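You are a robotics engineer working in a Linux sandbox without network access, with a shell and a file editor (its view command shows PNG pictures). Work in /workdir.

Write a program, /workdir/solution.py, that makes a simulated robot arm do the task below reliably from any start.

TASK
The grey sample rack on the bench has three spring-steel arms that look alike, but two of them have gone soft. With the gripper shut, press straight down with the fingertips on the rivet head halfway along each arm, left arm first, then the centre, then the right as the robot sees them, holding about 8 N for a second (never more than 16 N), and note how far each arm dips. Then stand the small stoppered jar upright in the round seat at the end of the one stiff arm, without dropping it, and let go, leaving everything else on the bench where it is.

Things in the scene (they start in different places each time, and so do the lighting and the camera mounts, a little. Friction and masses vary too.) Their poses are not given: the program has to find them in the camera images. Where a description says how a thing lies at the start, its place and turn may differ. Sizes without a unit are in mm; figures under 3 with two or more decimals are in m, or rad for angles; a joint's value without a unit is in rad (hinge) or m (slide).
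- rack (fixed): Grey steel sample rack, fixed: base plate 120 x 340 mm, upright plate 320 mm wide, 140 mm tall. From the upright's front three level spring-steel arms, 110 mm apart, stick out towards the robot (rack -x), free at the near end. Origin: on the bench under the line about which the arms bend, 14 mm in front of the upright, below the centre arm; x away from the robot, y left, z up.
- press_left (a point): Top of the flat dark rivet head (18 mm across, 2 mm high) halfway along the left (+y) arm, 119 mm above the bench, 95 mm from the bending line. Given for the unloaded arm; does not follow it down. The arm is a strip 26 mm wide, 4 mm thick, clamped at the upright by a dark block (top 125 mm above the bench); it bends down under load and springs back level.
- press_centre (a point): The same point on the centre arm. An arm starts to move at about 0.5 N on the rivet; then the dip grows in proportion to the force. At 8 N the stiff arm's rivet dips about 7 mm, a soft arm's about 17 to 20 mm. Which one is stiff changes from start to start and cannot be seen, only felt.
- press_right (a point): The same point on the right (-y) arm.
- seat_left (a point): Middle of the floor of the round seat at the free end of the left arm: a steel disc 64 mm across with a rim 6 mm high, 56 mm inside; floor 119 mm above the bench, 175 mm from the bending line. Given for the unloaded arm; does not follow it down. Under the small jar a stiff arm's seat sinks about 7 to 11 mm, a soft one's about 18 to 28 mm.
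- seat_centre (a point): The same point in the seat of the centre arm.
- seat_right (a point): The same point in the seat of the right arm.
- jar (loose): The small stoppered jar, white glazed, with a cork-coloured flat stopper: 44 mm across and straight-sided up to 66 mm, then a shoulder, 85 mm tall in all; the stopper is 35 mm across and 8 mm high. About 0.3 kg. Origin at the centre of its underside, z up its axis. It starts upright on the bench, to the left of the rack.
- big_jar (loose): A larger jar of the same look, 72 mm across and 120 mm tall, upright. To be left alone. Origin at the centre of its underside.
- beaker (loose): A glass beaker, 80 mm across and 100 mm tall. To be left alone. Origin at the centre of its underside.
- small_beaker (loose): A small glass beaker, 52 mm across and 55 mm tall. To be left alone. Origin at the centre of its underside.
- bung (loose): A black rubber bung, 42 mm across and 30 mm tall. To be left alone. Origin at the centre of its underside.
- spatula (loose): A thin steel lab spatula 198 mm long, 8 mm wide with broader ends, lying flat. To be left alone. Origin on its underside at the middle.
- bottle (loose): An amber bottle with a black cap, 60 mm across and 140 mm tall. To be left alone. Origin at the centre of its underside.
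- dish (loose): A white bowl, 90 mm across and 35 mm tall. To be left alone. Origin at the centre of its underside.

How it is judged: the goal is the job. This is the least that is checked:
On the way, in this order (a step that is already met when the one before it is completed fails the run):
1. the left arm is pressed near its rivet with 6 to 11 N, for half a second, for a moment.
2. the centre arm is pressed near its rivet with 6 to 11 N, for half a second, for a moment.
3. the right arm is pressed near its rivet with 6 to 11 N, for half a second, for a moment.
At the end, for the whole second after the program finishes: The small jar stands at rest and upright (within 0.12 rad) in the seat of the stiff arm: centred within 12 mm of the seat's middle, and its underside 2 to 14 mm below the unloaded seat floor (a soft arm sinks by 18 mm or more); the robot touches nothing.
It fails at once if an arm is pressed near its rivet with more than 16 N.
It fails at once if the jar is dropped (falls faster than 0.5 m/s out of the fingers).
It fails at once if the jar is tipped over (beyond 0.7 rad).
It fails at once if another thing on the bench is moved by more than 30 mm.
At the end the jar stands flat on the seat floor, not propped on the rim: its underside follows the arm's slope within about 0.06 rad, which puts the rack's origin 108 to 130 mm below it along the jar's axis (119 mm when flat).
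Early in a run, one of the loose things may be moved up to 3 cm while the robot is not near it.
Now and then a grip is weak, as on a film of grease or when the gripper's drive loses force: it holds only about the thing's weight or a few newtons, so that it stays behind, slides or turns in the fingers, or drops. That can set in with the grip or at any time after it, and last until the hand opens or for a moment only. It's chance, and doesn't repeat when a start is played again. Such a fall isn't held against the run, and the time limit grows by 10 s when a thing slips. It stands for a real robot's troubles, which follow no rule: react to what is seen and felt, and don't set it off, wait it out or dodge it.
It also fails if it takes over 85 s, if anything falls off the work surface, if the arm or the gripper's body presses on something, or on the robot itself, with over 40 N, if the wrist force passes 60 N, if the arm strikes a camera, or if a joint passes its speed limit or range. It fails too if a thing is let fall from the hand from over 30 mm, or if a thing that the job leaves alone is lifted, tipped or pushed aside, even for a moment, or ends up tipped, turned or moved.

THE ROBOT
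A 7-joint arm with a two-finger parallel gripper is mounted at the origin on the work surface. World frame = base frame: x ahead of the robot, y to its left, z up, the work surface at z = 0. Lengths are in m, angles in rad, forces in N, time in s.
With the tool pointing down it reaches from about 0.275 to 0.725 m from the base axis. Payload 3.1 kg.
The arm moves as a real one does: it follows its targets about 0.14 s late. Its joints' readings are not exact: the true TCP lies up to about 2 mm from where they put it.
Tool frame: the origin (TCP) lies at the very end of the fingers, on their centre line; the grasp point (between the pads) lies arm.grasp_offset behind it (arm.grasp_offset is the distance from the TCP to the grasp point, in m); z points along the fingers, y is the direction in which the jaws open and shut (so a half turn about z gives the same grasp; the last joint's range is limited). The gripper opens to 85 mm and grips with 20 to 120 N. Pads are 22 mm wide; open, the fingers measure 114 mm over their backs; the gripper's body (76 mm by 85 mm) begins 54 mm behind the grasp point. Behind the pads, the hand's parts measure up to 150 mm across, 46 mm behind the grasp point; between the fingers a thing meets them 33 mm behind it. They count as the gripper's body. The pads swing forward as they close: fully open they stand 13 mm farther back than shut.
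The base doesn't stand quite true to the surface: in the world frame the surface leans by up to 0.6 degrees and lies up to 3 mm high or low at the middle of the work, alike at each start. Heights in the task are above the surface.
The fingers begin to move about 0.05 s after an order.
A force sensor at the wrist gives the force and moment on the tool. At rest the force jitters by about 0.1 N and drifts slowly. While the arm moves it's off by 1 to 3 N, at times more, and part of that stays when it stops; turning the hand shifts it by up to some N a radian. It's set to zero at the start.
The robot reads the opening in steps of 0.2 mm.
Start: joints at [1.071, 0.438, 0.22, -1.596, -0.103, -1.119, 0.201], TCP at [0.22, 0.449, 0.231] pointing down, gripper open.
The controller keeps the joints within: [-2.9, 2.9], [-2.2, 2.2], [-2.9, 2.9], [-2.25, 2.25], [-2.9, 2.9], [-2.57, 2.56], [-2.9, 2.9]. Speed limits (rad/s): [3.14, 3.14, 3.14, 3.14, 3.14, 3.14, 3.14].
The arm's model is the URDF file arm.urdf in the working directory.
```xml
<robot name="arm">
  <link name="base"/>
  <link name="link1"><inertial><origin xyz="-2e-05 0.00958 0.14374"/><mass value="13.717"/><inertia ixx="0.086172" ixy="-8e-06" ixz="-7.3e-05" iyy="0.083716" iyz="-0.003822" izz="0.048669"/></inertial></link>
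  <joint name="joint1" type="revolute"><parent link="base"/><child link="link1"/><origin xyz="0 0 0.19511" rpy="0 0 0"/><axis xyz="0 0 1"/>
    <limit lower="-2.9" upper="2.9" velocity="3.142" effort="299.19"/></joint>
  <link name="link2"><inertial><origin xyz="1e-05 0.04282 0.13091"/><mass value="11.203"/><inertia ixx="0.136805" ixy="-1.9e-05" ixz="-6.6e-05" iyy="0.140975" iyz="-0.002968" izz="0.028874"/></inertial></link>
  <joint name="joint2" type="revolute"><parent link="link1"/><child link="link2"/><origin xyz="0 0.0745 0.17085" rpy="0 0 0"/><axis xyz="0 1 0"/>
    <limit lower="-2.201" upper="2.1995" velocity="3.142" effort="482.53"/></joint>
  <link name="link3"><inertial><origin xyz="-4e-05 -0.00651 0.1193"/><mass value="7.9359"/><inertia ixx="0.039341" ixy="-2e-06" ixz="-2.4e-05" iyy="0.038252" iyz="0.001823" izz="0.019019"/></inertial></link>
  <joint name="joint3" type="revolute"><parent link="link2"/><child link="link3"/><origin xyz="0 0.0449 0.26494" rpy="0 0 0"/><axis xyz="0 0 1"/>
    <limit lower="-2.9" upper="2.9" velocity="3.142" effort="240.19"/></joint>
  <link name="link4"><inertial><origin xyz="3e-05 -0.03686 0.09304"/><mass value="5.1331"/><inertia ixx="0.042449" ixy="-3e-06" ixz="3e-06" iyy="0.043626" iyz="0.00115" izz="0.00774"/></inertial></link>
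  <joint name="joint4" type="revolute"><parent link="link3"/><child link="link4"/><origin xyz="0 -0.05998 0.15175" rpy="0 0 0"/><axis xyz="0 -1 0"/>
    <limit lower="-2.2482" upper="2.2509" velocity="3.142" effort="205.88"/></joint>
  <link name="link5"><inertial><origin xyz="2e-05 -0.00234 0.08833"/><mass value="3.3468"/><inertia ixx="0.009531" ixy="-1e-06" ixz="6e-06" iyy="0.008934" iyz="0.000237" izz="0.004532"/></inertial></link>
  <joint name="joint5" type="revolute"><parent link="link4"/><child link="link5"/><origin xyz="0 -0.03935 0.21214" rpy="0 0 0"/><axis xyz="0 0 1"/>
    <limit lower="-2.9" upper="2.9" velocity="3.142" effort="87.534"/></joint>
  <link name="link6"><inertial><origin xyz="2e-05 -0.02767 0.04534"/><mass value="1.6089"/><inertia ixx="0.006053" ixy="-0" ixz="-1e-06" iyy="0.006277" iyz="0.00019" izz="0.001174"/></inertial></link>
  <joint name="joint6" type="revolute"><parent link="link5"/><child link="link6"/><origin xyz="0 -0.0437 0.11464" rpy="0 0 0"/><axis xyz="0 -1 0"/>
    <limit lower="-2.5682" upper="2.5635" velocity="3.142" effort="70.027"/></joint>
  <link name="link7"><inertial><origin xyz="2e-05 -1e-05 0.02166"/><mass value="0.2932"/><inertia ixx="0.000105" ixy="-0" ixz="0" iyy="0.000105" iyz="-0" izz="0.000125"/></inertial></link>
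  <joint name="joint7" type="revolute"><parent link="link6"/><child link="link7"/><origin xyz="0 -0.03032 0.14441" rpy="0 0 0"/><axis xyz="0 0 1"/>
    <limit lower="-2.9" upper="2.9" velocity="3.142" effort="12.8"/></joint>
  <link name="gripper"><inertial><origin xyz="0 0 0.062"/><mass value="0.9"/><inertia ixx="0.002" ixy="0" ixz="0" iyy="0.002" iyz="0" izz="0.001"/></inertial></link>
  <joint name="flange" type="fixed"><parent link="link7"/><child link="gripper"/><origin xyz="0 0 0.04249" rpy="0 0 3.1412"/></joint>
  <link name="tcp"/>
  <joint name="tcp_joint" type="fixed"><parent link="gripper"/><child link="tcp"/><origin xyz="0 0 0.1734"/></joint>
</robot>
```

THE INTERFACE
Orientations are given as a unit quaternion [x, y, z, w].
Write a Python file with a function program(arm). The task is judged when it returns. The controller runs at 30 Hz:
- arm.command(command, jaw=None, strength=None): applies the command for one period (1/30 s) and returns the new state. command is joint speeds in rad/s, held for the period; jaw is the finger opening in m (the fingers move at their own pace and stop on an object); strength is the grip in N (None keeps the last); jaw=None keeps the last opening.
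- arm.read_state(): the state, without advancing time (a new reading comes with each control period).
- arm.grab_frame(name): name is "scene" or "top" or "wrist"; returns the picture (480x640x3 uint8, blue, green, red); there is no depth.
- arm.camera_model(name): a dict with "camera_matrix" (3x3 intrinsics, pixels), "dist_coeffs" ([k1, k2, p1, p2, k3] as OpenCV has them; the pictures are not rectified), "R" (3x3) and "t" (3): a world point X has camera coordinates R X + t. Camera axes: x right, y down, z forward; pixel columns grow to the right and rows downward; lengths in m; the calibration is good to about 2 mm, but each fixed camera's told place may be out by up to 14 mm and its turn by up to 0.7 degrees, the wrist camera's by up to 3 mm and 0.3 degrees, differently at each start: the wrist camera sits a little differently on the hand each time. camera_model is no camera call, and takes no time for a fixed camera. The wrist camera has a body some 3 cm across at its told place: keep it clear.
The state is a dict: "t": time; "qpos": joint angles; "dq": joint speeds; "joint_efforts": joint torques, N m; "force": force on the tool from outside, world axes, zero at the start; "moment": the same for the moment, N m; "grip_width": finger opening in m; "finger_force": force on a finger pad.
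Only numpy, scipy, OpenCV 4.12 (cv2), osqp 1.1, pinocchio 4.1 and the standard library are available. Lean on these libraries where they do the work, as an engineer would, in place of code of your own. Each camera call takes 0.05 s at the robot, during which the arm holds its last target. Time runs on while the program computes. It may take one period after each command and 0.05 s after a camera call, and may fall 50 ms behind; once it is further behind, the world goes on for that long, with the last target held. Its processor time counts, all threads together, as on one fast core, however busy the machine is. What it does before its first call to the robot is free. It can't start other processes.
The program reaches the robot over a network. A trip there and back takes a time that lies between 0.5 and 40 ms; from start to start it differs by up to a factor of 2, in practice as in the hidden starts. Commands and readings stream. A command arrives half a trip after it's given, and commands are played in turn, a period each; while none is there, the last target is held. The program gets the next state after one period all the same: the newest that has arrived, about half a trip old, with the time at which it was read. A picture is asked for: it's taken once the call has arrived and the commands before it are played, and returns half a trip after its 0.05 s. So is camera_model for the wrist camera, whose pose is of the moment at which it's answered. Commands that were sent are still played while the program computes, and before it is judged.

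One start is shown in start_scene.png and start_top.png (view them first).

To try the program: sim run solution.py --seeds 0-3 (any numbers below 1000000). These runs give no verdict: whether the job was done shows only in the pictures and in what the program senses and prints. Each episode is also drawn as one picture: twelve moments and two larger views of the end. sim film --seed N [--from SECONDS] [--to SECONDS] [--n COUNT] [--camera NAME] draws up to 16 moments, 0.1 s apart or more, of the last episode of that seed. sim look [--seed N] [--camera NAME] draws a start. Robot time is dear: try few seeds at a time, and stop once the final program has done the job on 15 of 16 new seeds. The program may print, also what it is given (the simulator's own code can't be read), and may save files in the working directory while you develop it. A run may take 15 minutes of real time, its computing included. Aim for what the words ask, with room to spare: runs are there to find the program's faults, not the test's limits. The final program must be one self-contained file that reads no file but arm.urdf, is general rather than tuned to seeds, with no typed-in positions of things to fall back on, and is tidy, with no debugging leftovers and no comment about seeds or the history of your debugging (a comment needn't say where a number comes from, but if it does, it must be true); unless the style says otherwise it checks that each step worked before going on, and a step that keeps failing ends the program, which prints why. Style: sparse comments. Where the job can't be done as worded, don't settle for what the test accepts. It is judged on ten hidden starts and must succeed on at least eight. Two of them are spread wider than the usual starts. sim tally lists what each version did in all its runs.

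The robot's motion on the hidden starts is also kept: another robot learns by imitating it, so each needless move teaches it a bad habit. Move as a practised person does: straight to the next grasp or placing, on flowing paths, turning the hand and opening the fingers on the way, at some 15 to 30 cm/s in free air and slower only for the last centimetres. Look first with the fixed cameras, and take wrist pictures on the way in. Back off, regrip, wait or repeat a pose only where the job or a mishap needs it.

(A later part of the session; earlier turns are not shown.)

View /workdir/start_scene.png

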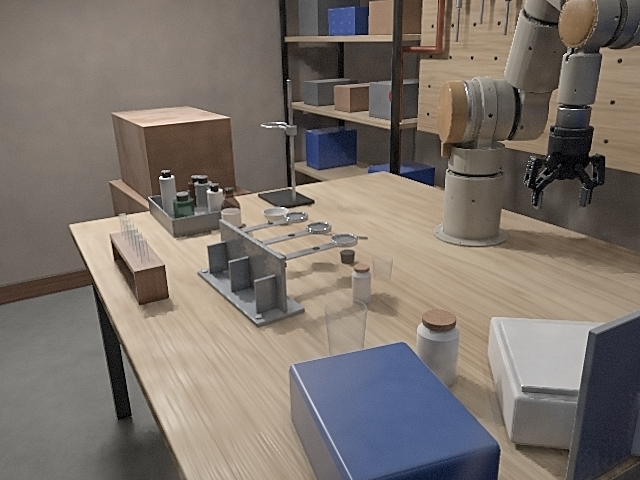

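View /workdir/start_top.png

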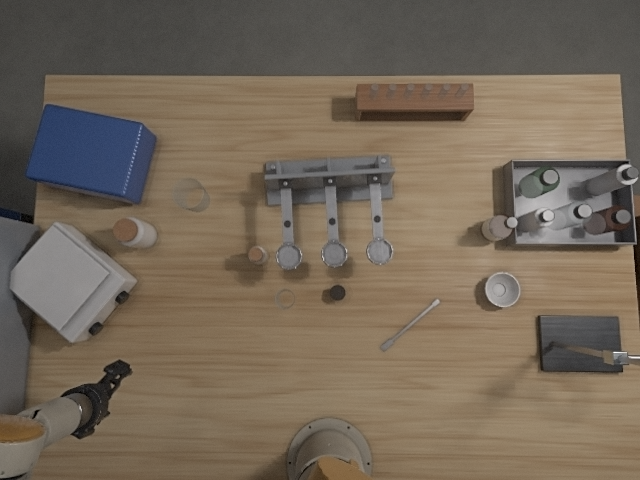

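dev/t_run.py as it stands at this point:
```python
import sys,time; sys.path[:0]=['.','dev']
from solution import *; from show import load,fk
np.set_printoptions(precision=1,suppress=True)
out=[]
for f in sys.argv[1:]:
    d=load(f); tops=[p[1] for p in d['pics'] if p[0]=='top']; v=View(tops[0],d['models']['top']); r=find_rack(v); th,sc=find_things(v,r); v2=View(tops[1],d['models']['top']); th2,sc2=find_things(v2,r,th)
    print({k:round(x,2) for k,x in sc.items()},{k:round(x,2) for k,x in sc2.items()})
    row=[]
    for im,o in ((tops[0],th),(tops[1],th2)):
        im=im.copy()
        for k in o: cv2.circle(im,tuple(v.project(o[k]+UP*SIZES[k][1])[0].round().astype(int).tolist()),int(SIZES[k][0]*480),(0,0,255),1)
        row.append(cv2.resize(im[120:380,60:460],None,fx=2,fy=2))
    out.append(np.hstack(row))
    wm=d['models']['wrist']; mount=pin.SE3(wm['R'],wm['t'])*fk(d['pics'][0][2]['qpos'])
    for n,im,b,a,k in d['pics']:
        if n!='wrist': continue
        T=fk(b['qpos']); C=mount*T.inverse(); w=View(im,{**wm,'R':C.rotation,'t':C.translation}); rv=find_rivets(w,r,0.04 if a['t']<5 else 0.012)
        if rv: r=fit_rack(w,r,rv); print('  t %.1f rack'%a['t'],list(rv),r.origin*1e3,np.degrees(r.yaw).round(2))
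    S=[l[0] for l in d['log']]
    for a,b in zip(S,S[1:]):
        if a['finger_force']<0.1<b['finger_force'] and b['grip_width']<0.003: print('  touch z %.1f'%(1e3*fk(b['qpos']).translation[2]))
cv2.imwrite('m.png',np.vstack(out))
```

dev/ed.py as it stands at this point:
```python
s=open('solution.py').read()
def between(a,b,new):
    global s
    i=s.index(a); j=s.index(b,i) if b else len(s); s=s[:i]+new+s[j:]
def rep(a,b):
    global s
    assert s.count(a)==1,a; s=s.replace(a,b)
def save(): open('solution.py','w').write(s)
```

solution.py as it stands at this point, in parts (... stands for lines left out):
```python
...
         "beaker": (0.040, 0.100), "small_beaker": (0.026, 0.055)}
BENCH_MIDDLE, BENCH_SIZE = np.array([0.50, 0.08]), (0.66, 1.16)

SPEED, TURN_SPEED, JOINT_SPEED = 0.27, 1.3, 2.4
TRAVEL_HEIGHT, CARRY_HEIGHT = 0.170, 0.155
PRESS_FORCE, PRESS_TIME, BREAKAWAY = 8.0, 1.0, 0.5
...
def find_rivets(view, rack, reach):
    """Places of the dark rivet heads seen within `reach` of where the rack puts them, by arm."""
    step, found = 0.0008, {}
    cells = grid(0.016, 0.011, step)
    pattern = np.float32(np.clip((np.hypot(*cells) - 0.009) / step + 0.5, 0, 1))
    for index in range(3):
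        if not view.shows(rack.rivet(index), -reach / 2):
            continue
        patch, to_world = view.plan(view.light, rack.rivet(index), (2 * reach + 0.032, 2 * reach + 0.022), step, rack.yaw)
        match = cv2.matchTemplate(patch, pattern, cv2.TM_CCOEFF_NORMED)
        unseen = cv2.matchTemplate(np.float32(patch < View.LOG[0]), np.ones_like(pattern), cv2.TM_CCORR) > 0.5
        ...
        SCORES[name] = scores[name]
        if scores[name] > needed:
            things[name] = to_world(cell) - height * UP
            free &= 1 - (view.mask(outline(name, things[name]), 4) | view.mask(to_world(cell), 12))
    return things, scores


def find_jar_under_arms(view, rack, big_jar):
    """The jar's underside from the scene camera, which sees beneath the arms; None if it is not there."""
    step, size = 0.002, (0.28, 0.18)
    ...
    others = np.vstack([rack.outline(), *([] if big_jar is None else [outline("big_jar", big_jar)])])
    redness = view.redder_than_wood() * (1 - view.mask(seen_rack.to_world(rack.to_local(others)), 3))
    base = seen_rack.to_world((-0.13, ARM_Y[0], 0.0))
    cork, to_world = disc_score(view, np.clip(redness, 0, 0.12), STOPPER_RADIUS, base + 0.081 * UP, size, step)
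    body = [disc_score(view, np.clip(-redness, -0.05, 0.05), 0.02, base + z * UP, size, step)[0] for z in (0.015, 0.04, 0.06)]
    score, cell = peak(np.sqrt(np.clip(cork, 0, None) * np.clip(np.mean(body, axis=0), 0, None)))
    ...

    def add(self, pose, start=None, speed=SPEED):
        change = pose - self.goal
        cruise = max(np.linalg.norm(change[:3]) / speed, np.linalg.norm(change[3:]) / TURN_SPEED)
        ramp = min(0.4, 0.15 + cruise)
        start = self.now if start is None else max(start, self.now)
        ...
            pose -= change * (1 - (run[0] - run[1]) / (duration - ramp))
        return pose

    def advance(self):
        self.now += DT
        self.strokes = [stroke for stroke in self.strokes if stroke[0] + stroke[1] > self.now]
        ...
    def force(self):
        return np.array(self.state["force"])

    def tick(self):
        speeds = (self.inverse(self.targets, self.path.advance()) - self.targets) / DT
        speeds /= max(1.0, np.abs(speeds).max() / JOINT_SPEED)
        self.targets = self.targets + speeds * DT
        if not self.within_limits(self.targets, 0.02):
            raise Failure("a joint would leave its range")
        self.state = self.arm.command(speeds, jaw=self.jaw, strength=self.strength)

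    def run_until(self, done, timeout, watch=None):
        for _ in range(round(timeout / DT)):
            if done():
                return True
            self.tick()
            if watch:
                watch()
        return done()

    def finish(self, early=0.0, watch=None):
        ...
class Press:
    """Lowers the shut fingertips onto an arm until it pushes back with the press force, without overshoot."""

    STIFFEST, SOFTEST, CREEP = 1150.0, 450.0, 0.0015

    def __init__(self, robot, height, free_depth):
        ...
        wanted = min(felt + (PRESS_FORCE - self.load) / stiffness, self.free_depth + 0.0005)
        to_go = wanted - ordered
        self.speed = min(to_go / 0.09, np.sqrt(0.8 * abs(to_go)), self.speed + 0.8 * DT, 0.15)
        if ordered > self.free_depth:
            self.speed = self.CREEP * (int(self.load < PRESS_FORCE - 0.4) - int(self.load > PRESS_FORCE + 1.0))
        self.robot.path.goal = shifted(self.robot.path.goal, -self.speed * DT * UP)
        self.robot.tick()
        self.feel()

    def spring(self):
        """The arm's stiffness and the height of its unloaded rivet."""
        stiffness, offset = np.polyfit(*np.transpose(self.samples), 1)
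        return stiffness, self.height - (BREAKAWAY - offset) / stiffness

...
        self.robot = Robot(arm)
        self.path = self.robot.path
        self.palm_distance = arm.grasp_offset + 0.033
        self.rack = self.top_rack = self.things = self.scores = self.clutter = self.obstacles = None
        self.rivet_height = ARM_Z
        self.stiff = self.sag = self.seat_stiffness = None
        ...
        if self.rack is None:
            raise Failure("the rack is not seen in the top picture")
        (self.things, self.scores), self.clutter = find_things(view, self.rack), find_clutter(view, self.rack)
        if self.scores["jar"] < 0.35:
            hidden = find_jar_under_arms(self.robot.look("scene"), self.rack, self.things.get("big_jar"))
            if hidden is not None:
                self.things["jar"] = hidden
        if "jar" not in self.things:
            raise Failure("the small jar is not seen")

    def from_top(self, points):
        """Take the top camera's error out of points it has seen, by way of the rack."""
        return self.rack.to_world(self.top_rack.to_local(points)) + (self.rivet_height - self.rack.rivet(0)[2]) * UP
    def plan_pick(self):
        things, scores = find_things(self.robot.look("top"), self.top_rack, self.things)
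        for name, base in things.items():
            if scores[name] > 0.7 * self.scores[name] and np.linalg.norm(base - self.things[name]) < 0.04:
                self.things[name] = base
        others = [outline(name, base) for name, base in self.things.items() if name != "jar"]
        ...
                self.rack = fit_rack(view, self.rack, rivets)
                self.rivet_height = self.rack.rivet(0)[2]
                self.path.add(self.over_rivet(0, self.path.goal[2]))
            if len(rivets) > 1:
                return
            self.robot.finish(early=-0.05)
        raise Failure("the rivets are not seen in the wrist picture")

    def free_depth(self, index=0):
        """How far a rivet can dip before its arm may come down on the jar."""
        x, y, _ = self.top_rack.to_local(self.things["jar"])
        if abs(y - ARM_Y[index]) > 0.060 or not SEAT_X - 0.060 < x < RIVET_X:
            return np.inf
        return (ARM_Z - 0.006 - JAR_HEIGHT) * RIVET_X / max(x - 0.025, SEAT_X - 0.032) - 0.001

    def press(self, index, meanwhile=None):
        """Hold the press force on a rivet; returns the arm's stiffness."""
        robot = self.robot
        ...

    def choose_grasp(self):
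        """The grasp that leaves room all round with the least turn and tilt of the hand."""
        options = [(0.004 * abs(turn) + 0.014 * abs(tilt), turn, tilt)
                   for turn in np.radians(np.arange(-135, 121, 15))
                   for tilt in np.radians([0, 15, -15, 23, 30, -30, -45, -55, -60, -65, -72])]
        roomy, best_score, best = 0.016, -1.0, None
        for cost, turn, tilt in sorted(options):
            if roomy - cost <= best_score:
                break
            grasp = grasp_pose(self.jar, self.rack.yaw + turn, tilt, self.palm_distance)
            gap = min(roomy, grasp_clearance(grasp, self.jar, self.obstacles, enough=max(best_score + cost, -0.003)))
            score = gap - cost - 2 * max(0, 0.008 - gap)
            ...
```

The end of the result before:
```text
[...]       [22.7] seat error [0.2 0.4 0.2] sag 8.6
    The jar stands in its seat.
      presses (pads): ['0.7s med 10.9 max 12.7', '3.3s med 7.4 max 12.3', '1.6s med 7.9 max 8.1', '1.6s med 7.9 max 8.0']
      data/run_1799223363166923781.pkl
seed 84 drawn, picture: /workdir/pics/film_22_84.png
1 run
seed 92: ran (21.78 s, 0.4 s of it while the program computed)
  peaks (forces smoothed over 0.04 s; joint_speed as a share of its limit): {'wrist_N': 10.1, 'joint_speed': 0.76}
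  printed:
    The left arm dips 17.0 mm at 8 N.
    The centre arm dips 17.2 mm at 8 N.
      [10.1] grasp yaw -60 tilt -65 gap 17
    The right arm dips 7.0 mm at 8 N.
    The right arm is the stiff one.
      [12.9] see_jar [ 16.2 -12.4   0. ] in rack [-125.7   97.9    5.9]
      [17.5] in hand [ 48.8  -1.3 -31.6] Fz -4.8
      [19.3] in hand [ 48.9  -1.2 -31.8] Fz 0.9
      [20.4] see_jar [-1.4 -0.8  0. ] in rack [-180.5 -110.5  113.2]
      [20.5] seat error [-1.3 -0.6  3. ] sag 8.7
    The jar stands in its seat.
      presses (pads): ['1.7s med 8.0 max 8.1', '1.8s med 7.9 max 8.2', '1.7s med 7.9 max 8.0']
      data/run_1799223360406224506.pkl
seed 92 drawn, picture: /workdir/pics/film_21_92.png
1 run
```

View /workdir/pics/film_21_92.png

```bash
cd /workdir; python dev/show.py data/run_1799223367081405561.pkl; cp m.png m0.png; python dev/show.py data/run_1799223363166923781.pkl; python dev/t_run.py data/run_1799223367081405561.pkl data/run_1799223364613428855.pkl; cp m.png m1.png;  python dev/show.py data/run_1799223363166923781.pkl
```

View /workdir/m0.png

View /workdir/m1.png

View /workdir/plot.png

View /workdir/m.png

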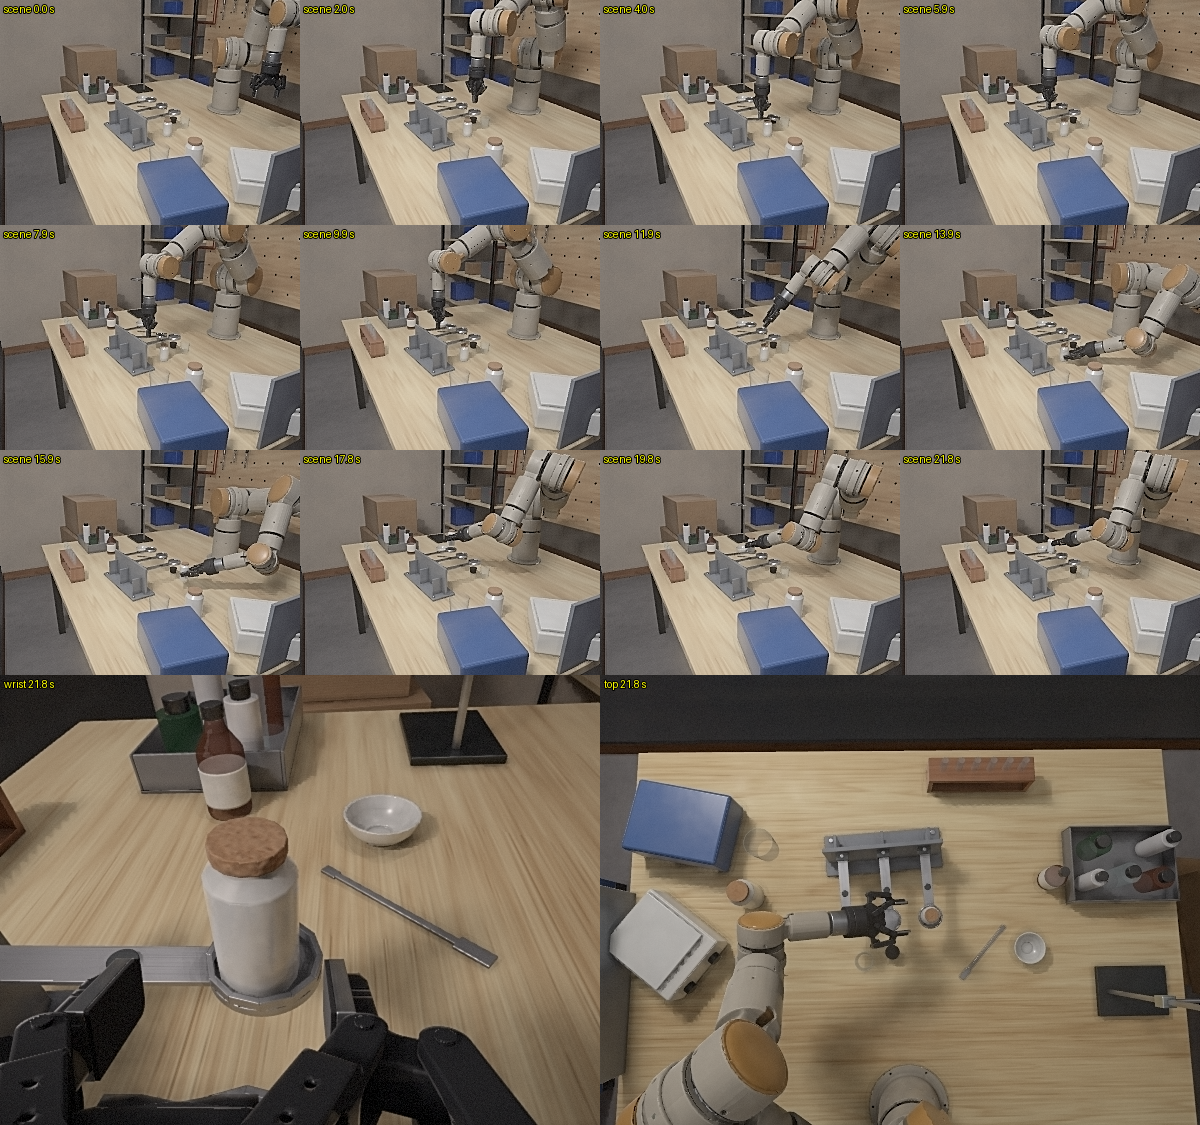

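```text
{'bung': 0.52, 'big_jar': 0.87, 'jar': 0.7, 'beaker': 0.84, 'small_beaker': 1.0} {'bung': 0.52, 'big_jar': 0.87, 'jar': 0.21, 'beaker': 0.85, 'small_beaker': 0.92}
  t 2.3 rack [0, 1] [597.4 -71.1  -2.1] -2.73
  t 20.9 rack [0, 1] [594.3 -73.2   1.7] -2.51
  t 22.7 rack [2] [592.1 -70.1   1.7] -2.51
  t 23.8 rack [1, 2] [593.8 -71.8   2.1] -3.22
  touch z 117.6
  touch z 117.4
  touch z 117.6
{'bung': 0.55, 'big_jar': 0.73, 'jar': 0.43, 'beaker': 0.98, 'small_beaker': 0.89} {'bung': 0.0, 'big_jar': 0.73, 'jar': 0.16, 'beaker': 1.0, 'small_beaker': 0.47}
  t 1.9 rack [0, 1] [612.4  64.5   0.4] -4.8
  t 24.6 rack [2] [604.5  69.2   0.4] -4.8
  touch z 118.0
  touch z 118.0
  touch z 117.3
```

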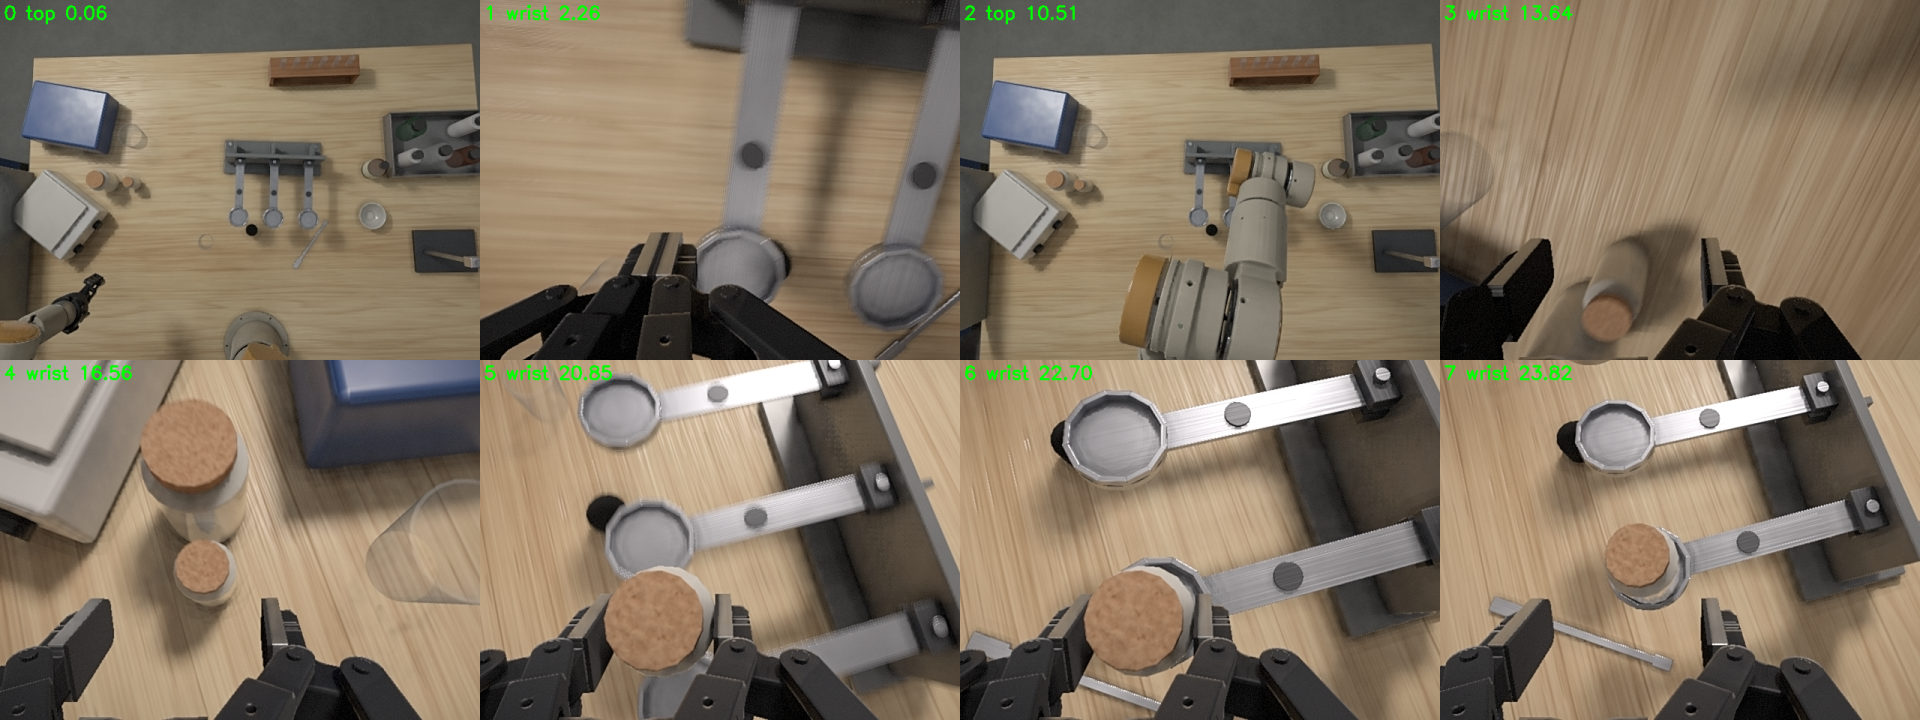

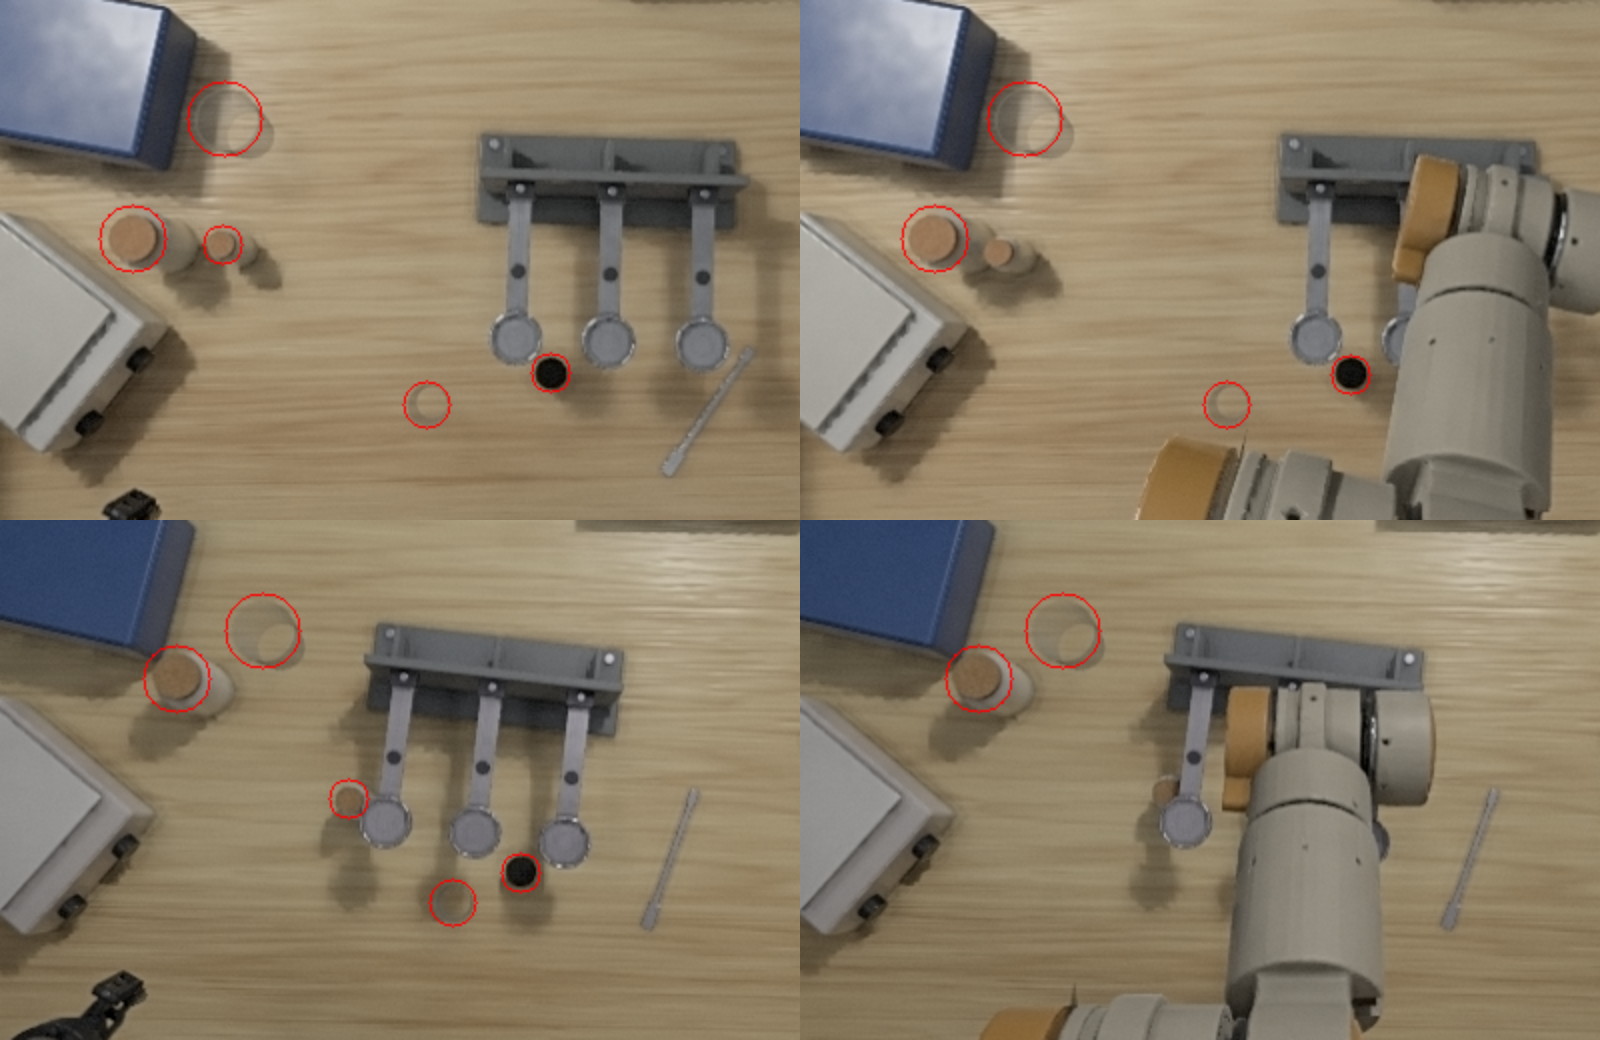

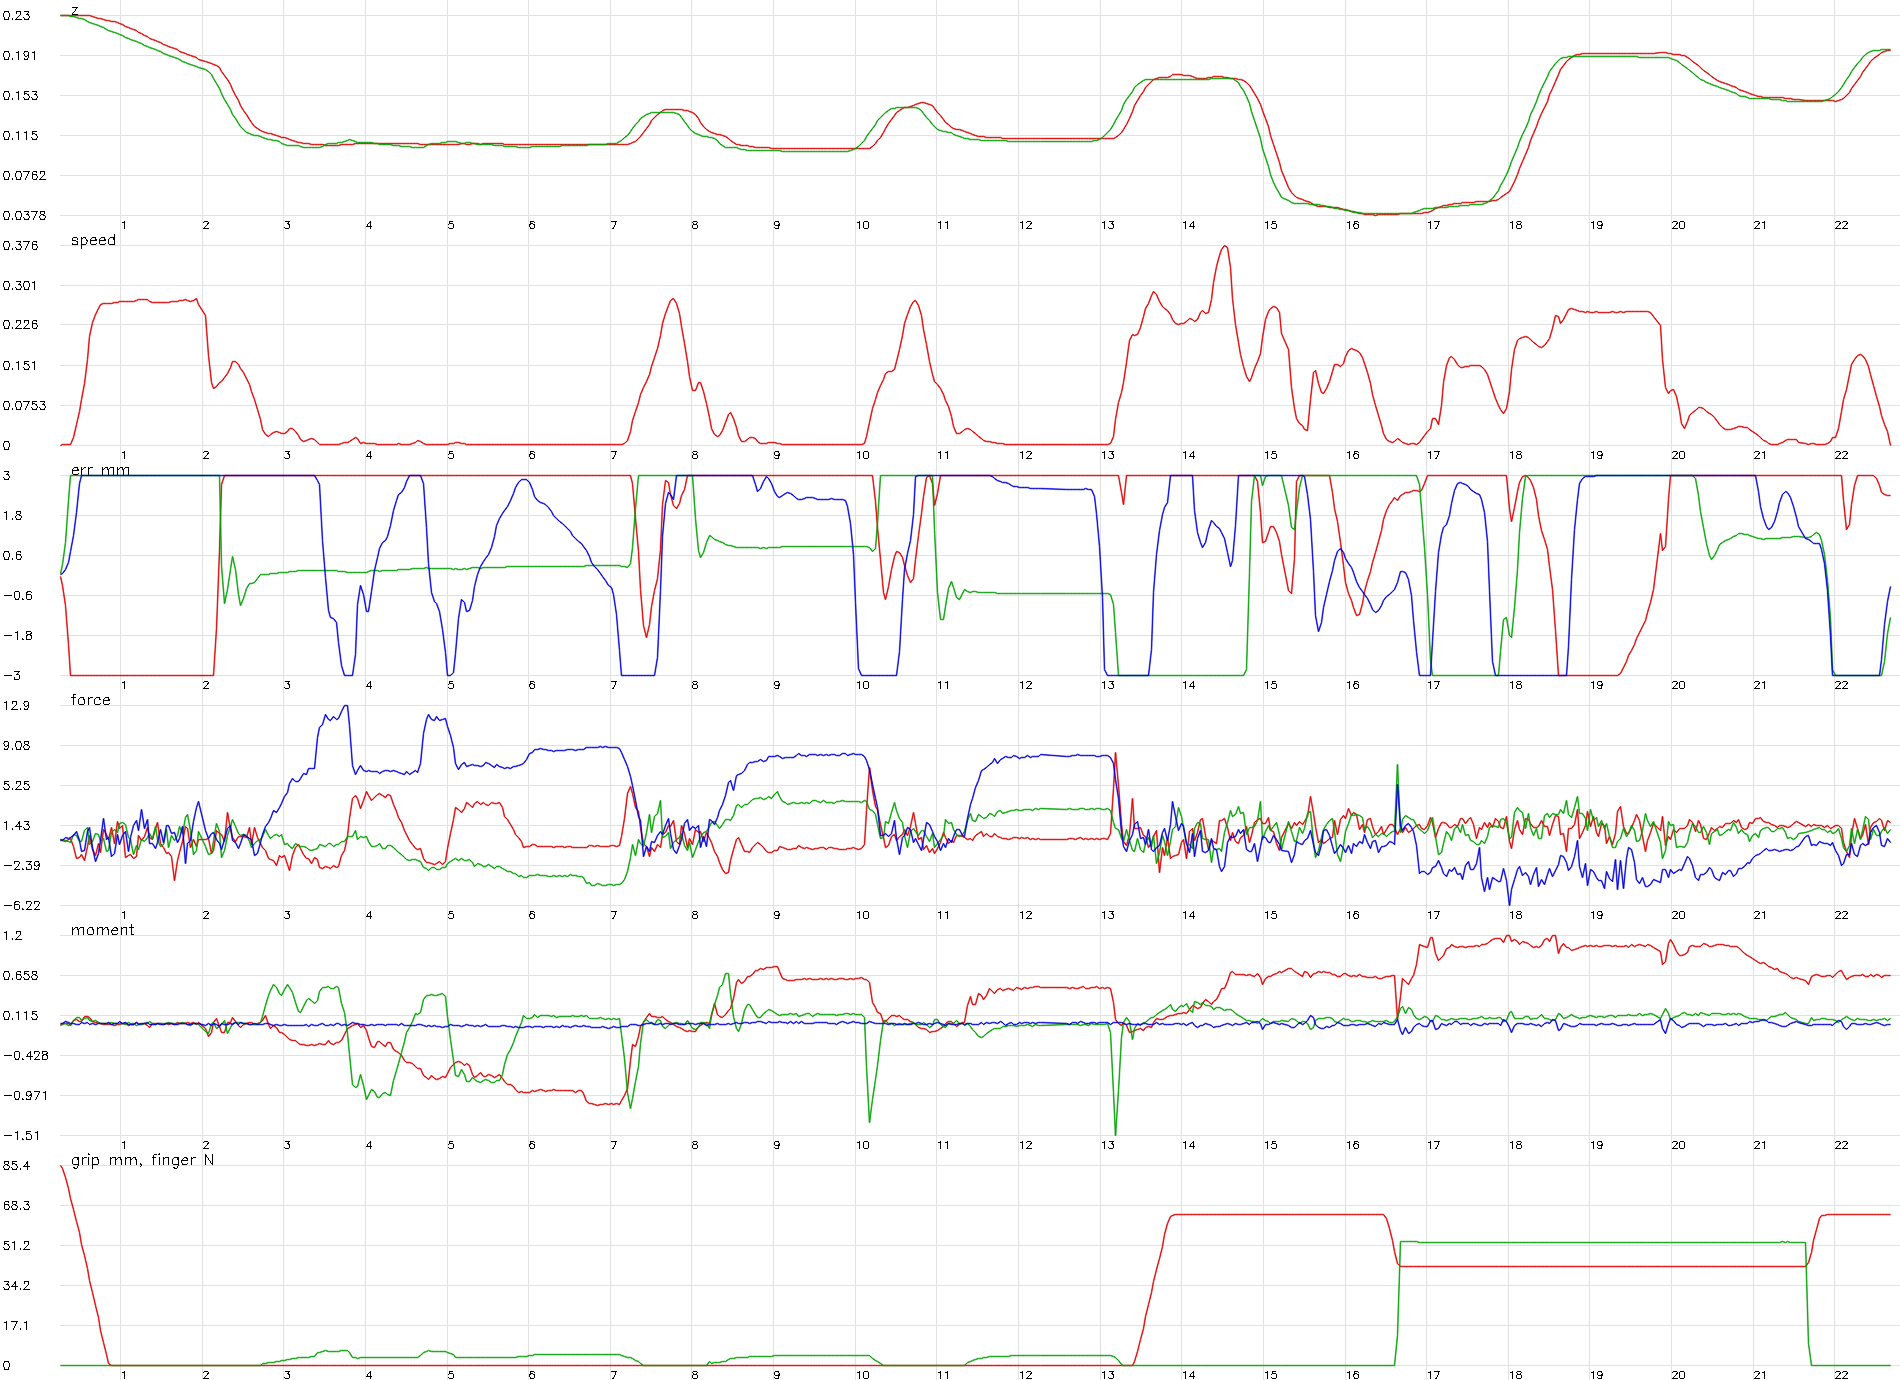

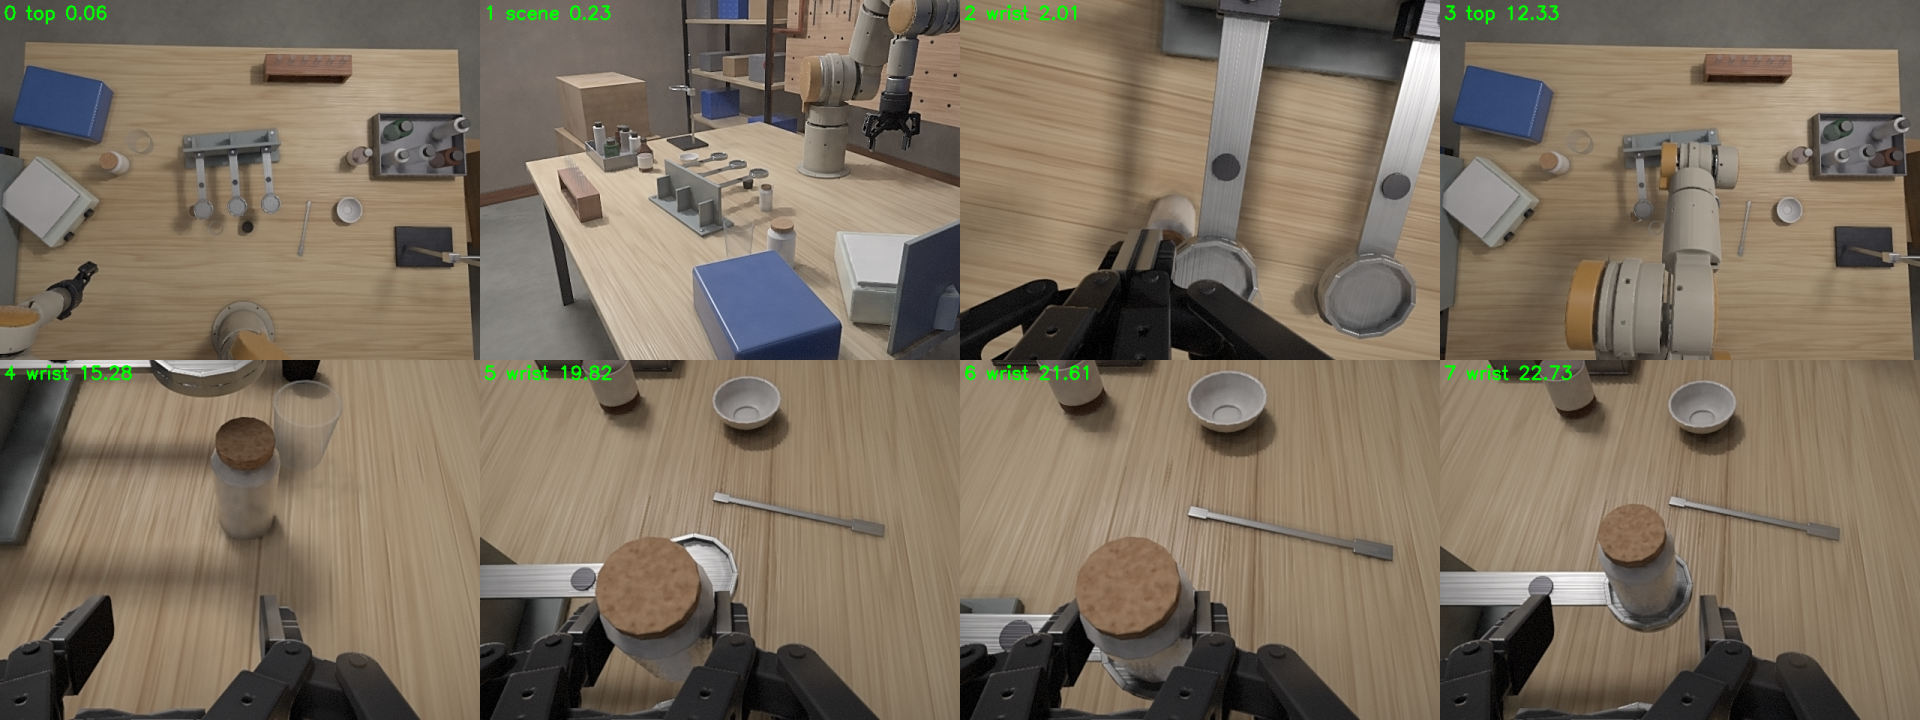

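```bash
cd /workdir; cat > dev/e8.py <<'E'
from ed import *
# the small jar may stand in front of the big one
rep('''            free &= 1 - (view.mask(outline(name, things[name]), 4) | view.mask(to_world(cell), 12))
''','''            free &= 1 - view.mask(to_world(cell), round(radius * 420))
        # The small jar's stopper may show against the side of the big jar, so sides are masked only after it.
        if name != "big_jar":
            for found, place in things.items():
                free &= 1 - view.mask(outline(found, place), 4)
''')
between('def find_jar_under_arms(','    cork, to_world = disc_score(view, np.clip(redness, 0, 0.12)','''def find_jar_under_arms(view, seen_rack, rack, big_jar):
    """The jar's underside from the scene camera, which sees beneath the arms; None if it is not there.

    `seen_rack` is the rack as that camera places it; the result goes with `rack`.
    """
    step, size = 0.002, (0.30, 0.20)
    others = np.vstack([rack.outline(), *([] if big_jar is None else [outline("big_jar", big_jar)])])
    redness = view.redder_than_wood() * (1 - view.mask(seen_rack.to_world(rack.to_local(others)), 3))
    base = seen_rack.to_world((-0.14, ARM_Y[0], 0.0))
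''')
between('''        if self.scores["jar"] < 0.35:''','''        if "jar" not in self.things:\n            raise''','''        doubtful = self.scores["jar"] < 0.35
        if doubtful or self.jar_under_arm(0, margin=0.035):
            view = self.robot.look("scene")
            self.scene_rack = match_arms(view, self.rack.to_world(ARMS_MIDDLE), (0.30, 0.46), [self.rack.yaw])[1]
            if doubtful:
                self.look_under_arms(view)
''')
rep('''    def from_top(self''','''    def look_under_arms(self, view):
        base = find_jar_under_arms(view, self.scene_rack, self.top_rack, self.things.get("big_jar"))
        if base is not None:
            self.things["jar"] = base

    def jar_under_arm(self, index, margin=0.0):
        x, y, _ = self.top_rack.to_local(self.things["jar"])
        return abs(y - ARM_Y[index]) < 0.062 + margin and SEAT_X - 0.062 - margin < x < RIVET_X + margin

    def from_top(self''')
between('    def free_depth(self','    def press(self','''    def free_depth(self, index):
        """How far a rivet can dip before its arm may come down on the jar."""
        if not self.jar_under_arm(index):
            return np.inf
        far_edge = max(self.top_rack.to_local(self.things["jar"])[0] - 0.025, SEAT_X - 0.032)
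        return (ARM_Z - 0.011 - JAR_HEIGHT) * RIVET_X / far_edge

''')
rep('''            if len(rivets) > 1:
                return
            self.robot.finish(early=-0.05)
        raise Failure("the rivets are not seen in the wrist picture")
''','''            if len(rivets) > 1:
                break
            self.robot.finish(early=-0.05)
        else:
            raise Failure("the rivets are not seen in the wrist picture")
        if "jar" in self.things and self.jar_under_arm(0, margin=0.035):
            self.look_under_arms(self.robot.look("scene"))
'''.replace('"jar" in self.things and ','self.scene_rack and '))
rep("self.rack = self.top_rack = self.things","self.rack = self.top_rack = self.scene_rack = None\n        self.things")
rep("np.linalg.norm(base - self.things[name]) < 0.04","np.linalg.norm(base - self.things[name]) < 0.042")
rep('''        if ordered > self.free_depth:
            self.speed = self.CREEP * (int(self.load < PRESS_FORCE - 0.4) - int(self.load > PRESS_FORCE + 1.0))
''','''        if self.load > PRESS_FORCE + 2:
            self.free_depth = min(self.free_depth, self.depth - 0.002)
        if ordered > self.free_depth:
            self.speed = np.interp(self.load - PRESS_FORCE, (-1.2, -0.3, 1.0, 3.0), (self.CREEP, 0, 0, -3 * self.CREEP))
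''')
rep("1150.0, 450.0, 0.0015","1150.0, 450.0, 0.003")
rep("(-1.2, -0.3, 1.0, 3.0), (self.CREEP, 0, 0, -3 * self.CREEP)","(-1.0, 0.0, 1.0, 3.0), (self.CREEP, 0, 0, -2 * self.CREEP)")
rep('''        stiffness, offset = np.polyfit(*np.transpose(self.samples), 1)''','''        free = [sample for sample in self.samples if sample[0] < self.free_depth]
        stiffness, offset = np.polyfit(*np.transpose(free if len(free) > 3 else self.samples), 1)''')
# time scaling
rep('SPEED, TURN_SPEED, JOINT_SPEED = 0.27, 1.3, 2.4','SPEED, TILT_SPEED, TURN_SPEED, JOINT_SPEED = 0.27, 0.7, 1.3, 1.8')
rep("np.linalg.norm(change[3:]) / TURN_SPEED)","np.linalg.norm(change[3:5]) / TILT_SPEED, abs(change[5]) / TURN_SPEED)")
between('    def advance(self):','    def brake','''    def advance(self, time):
        self.now += time
        self.strokes = [stroke for stroke in self.strokes if stroke[0] + stroke[1] > self.now]

''')
between('    def tick(self):','''        if not self.within_limits(self.targets, 0.02)''','''    def tick(self):
        """One control period along the path, which is slowed if a joint would turn too fast."""
        speeds = (self.inverse(self.targets, self.path.at(self.path.now + DT)) - self.targets) / DT
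        pace = JOINT_SPEED / max(JOINT_SPEED, np.abs(speeds).max())
        speeds *= pace
        self.path.advance(max(pace, 0.1) * DT)
        self.targets = self.targets + speeds * DT
''')
rep('''        for _ in range(round(timeout / DT)):
            if done():
                return True
            self.tick()
            if watch:
                watch()
        return done()''','''        end = self.path.now + timeout - DT / 2
        while not done():
            if self.path.now >= end:
                return False
            self.tick()
            if watch:
                watch()
        return True''')
between('''        options = [(0.004''','''        roomy, best_score''','''        *_, tilt_now, yaw_now = self.path.goal
        options = [(0.004 * abs(yaw - yaw_now) + 0.002 * abs(tilt - tilt_now) + 0.012 * abs(tilt), yaw, tilt)
                   for yaw in self.rack.yaw + np.radians(np.arange(-135, 121, 15))
                   for tilt in np.radians([0, 15, -15, 23, 30, -30, -45, -55, -60, -65, -72])]
''')
rep("for cost, turn, tilt in sorted(options)","for cost, yaw, tilt in sorted(options)")
rep("self.jar, self.rack.yaw + turn, tilt,","self.jar, yaw, tilt,")
rep("cells = grid(0.016, 0.011, step)","cells = grid(0.0135, 0.011, step)")
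rep("(2 * reach + 0.032, 2 * reach + 0.022)","(2 * reach + 0.027, 2 * reach + 0.022)")
save()
E
PYTHONPATH=dev python dev/e8.py; python dev/t_run.py data/run_1799223367081405561.pkl data/run_1799223364613428855.pkl data/run_1799223363166923781.pkl data/run_1799223360406224506.pkl; python dev/t_top.py > dev/top_all.txt; grep -v 'tilt 0' dev/top_all.txt; awk '{print $7}' dev/top_all.txt | sort -n | head -12 | xargs
```

```text
{'bung': 0.52, 'big_jar': 0.87, 'jar': 0.69, 'beaker': 0.84, 'small_beaker': 1.0} {'bung': 0.52, 'big_jar': 0.87, 'jar': 0.65, 'beaker': 0.85, 'small_beaker': 0.92}
  t 2.3 rack [0, 1] [597.4 -71.1  -2. ] -2.72
  t 20.9 rack [0, 1] [594.3 -73.2   1.7] -2.51
  t 22.7 rack [2] [592.1 -70.2   1.7] -2.51
  t 23.8 rack [1, 2] [593.8 -71.8   2.1] -3.22
  touch z 117.6
  touch z 117.4
  touch z 117.6
{'bung': 0.55, 'big_jar': 0.73, 'jar': 0.43, 'beaker': 0.98, 'small_beaker': 0.89} {'bung': 0.0, 'big_jar': 0.73, 'jar': 0.16, 'beaker': 1.0, 'small_beaker': 0.47}
  t 1.9 rack [0, 1] [612.4  64.5   0.4] -4.8
  touch z 118.0
  touch z 118.0
  touch z 117.3
{'bung': 0.55, 'big_jar': 0.76, 'jar': 0.19, 'beaker': 0.97, 'small_beaker': 0.89} {'bung': 0.0, 'big_jar': 0.77, 'beaker': 0.98, 'small_beaker': 1.05}
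  t 2.0 rack [0, 1] [610.4  45.7  -2.4] 5.84
  touch z 117.5
  touch z 117.8
  touch z 116.9
{'bung': 0.53, 'big_jar': 0.78, 'jar': 0.15, 'beaker': 0.66, 'small_beaker': 0.71} {'bung': 0.11, 'big_jar': 0.8, 'beaker': 0.68, 'small_beaker': 0.7}
  t 2.1 rack [0, 1] [680.3  62.8  -4.5] 4.7
  touch z 117.9
  touch z 116.8
  touch z 117.3
23 bung 0.54 big_j 0.72 jar 0.42 beake 0.91 small 0.90 [-0.151  0.163] yaw 75 tilt 30 gap 18 100 142ms 73 73 73[ 0.6  1.2  0.2 -0.9 -0.4 -1.6 -0.3]
41 bung 0.51 big_j 0.75 jar 0.73 beake 0.91 small 0.98 [-0.117  0.169] yaw 75 tilt 15 gap 17 95 94ms 74 74 74[ 0.6  1.   0.1 -1.3 -0.3 -1.1 -0.5]
58 bung 0.25 big_j 0.84 jar 0.26 beake 0.99 small 0.87 scene 0.04 [-0.079  0.096] yaw -90 tilt 30 gap -0 103 212ms -88 -88 -88[ 0.1  1.  -0.  -1.2  0.7 -1.   1.3]
59 bung 0.61 big_j 0.77 jar 0.72 beake 0.75 small 1.14 [-0.073  0.386] yaw 45 tilt -45 gap 11 107 224ms 0 -31 -47[ 0.6  1.   0.1 -1.7 -0.   0.3 -0.1]
61 bung 0.60 big_j 0.79 jar 0.67 beake 0.99 small 0.80 [-0.157  0.174] yaw 75 tilt 23 gap 19 105 111ms 73 73 73[ 0.6  1.1  0.1 -1.  -0.3 -1.3 -0.6]
63 bung 0.37 big_j 0.62 jar 0.26 beake 1.05 small 0.63 scene 0.06 [-0.175  0.095] yaw -45 tilt -65 gap 19 113 260ms -49 -49 -65[ 1.5  1.9 -1.  -1.4  0.3 -0.6  2. ]
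84 bung 0.55 big_j 0.76 jar 0.19 beake 0.97 small 0.89 scene 0.04 [-0.168  0.143] yaw -90 tilt -45 gap 16 128 216ms -92 -92 -92[ 1.1  1.3 -0.4 -1.3 -0.1 -1.2  2.4]
92 bung 0.53 big_j 0.78 jar 0.15 beake 0.66 small 0.71 scene 0.04 [-0.141  0.111] yaw -60 tilt -65 gap 17 111 264ms -65 -65 -65[ 1.3  1.8 -0.9 -1.2  0.  -0.9  2.2]
96 bung 0.51 big_j 0.78 jar 0.59 beake 1.00 small 0.97 [-0.131  0.169] yaw 75 tilt 15 gap 14 99 99ms 74 74 74[ 0.6  0.9  0.1 -1.4 -0.3 -1.1 -0.4]
98 bung 0.42 big_j 0.80 jar 0.18 beake 0.97 small 0.90 scene 0.03 [-0.107  0.141] yaw -90 tilt -45 gap 21 134 174ms -92 -92 -92[ 0.9  1.4 -0.3 -1.  -0.3 -1.4  2.5]
103 bung 0.37 big_j 0.85 jar 0.57 beake 1.28 small 1.01 [-0.125  0.18 ] yaw 75 tilt 15 gap 27 100 104ms 74 74 74[ 0.6  1.2  0.1 -0.7 -0.3 -1.4 -0.6]
0.15 0.18 0.19 0.26 0.26 0.29 0.33 0.34 0.38 0.41 0.42 0.43
```

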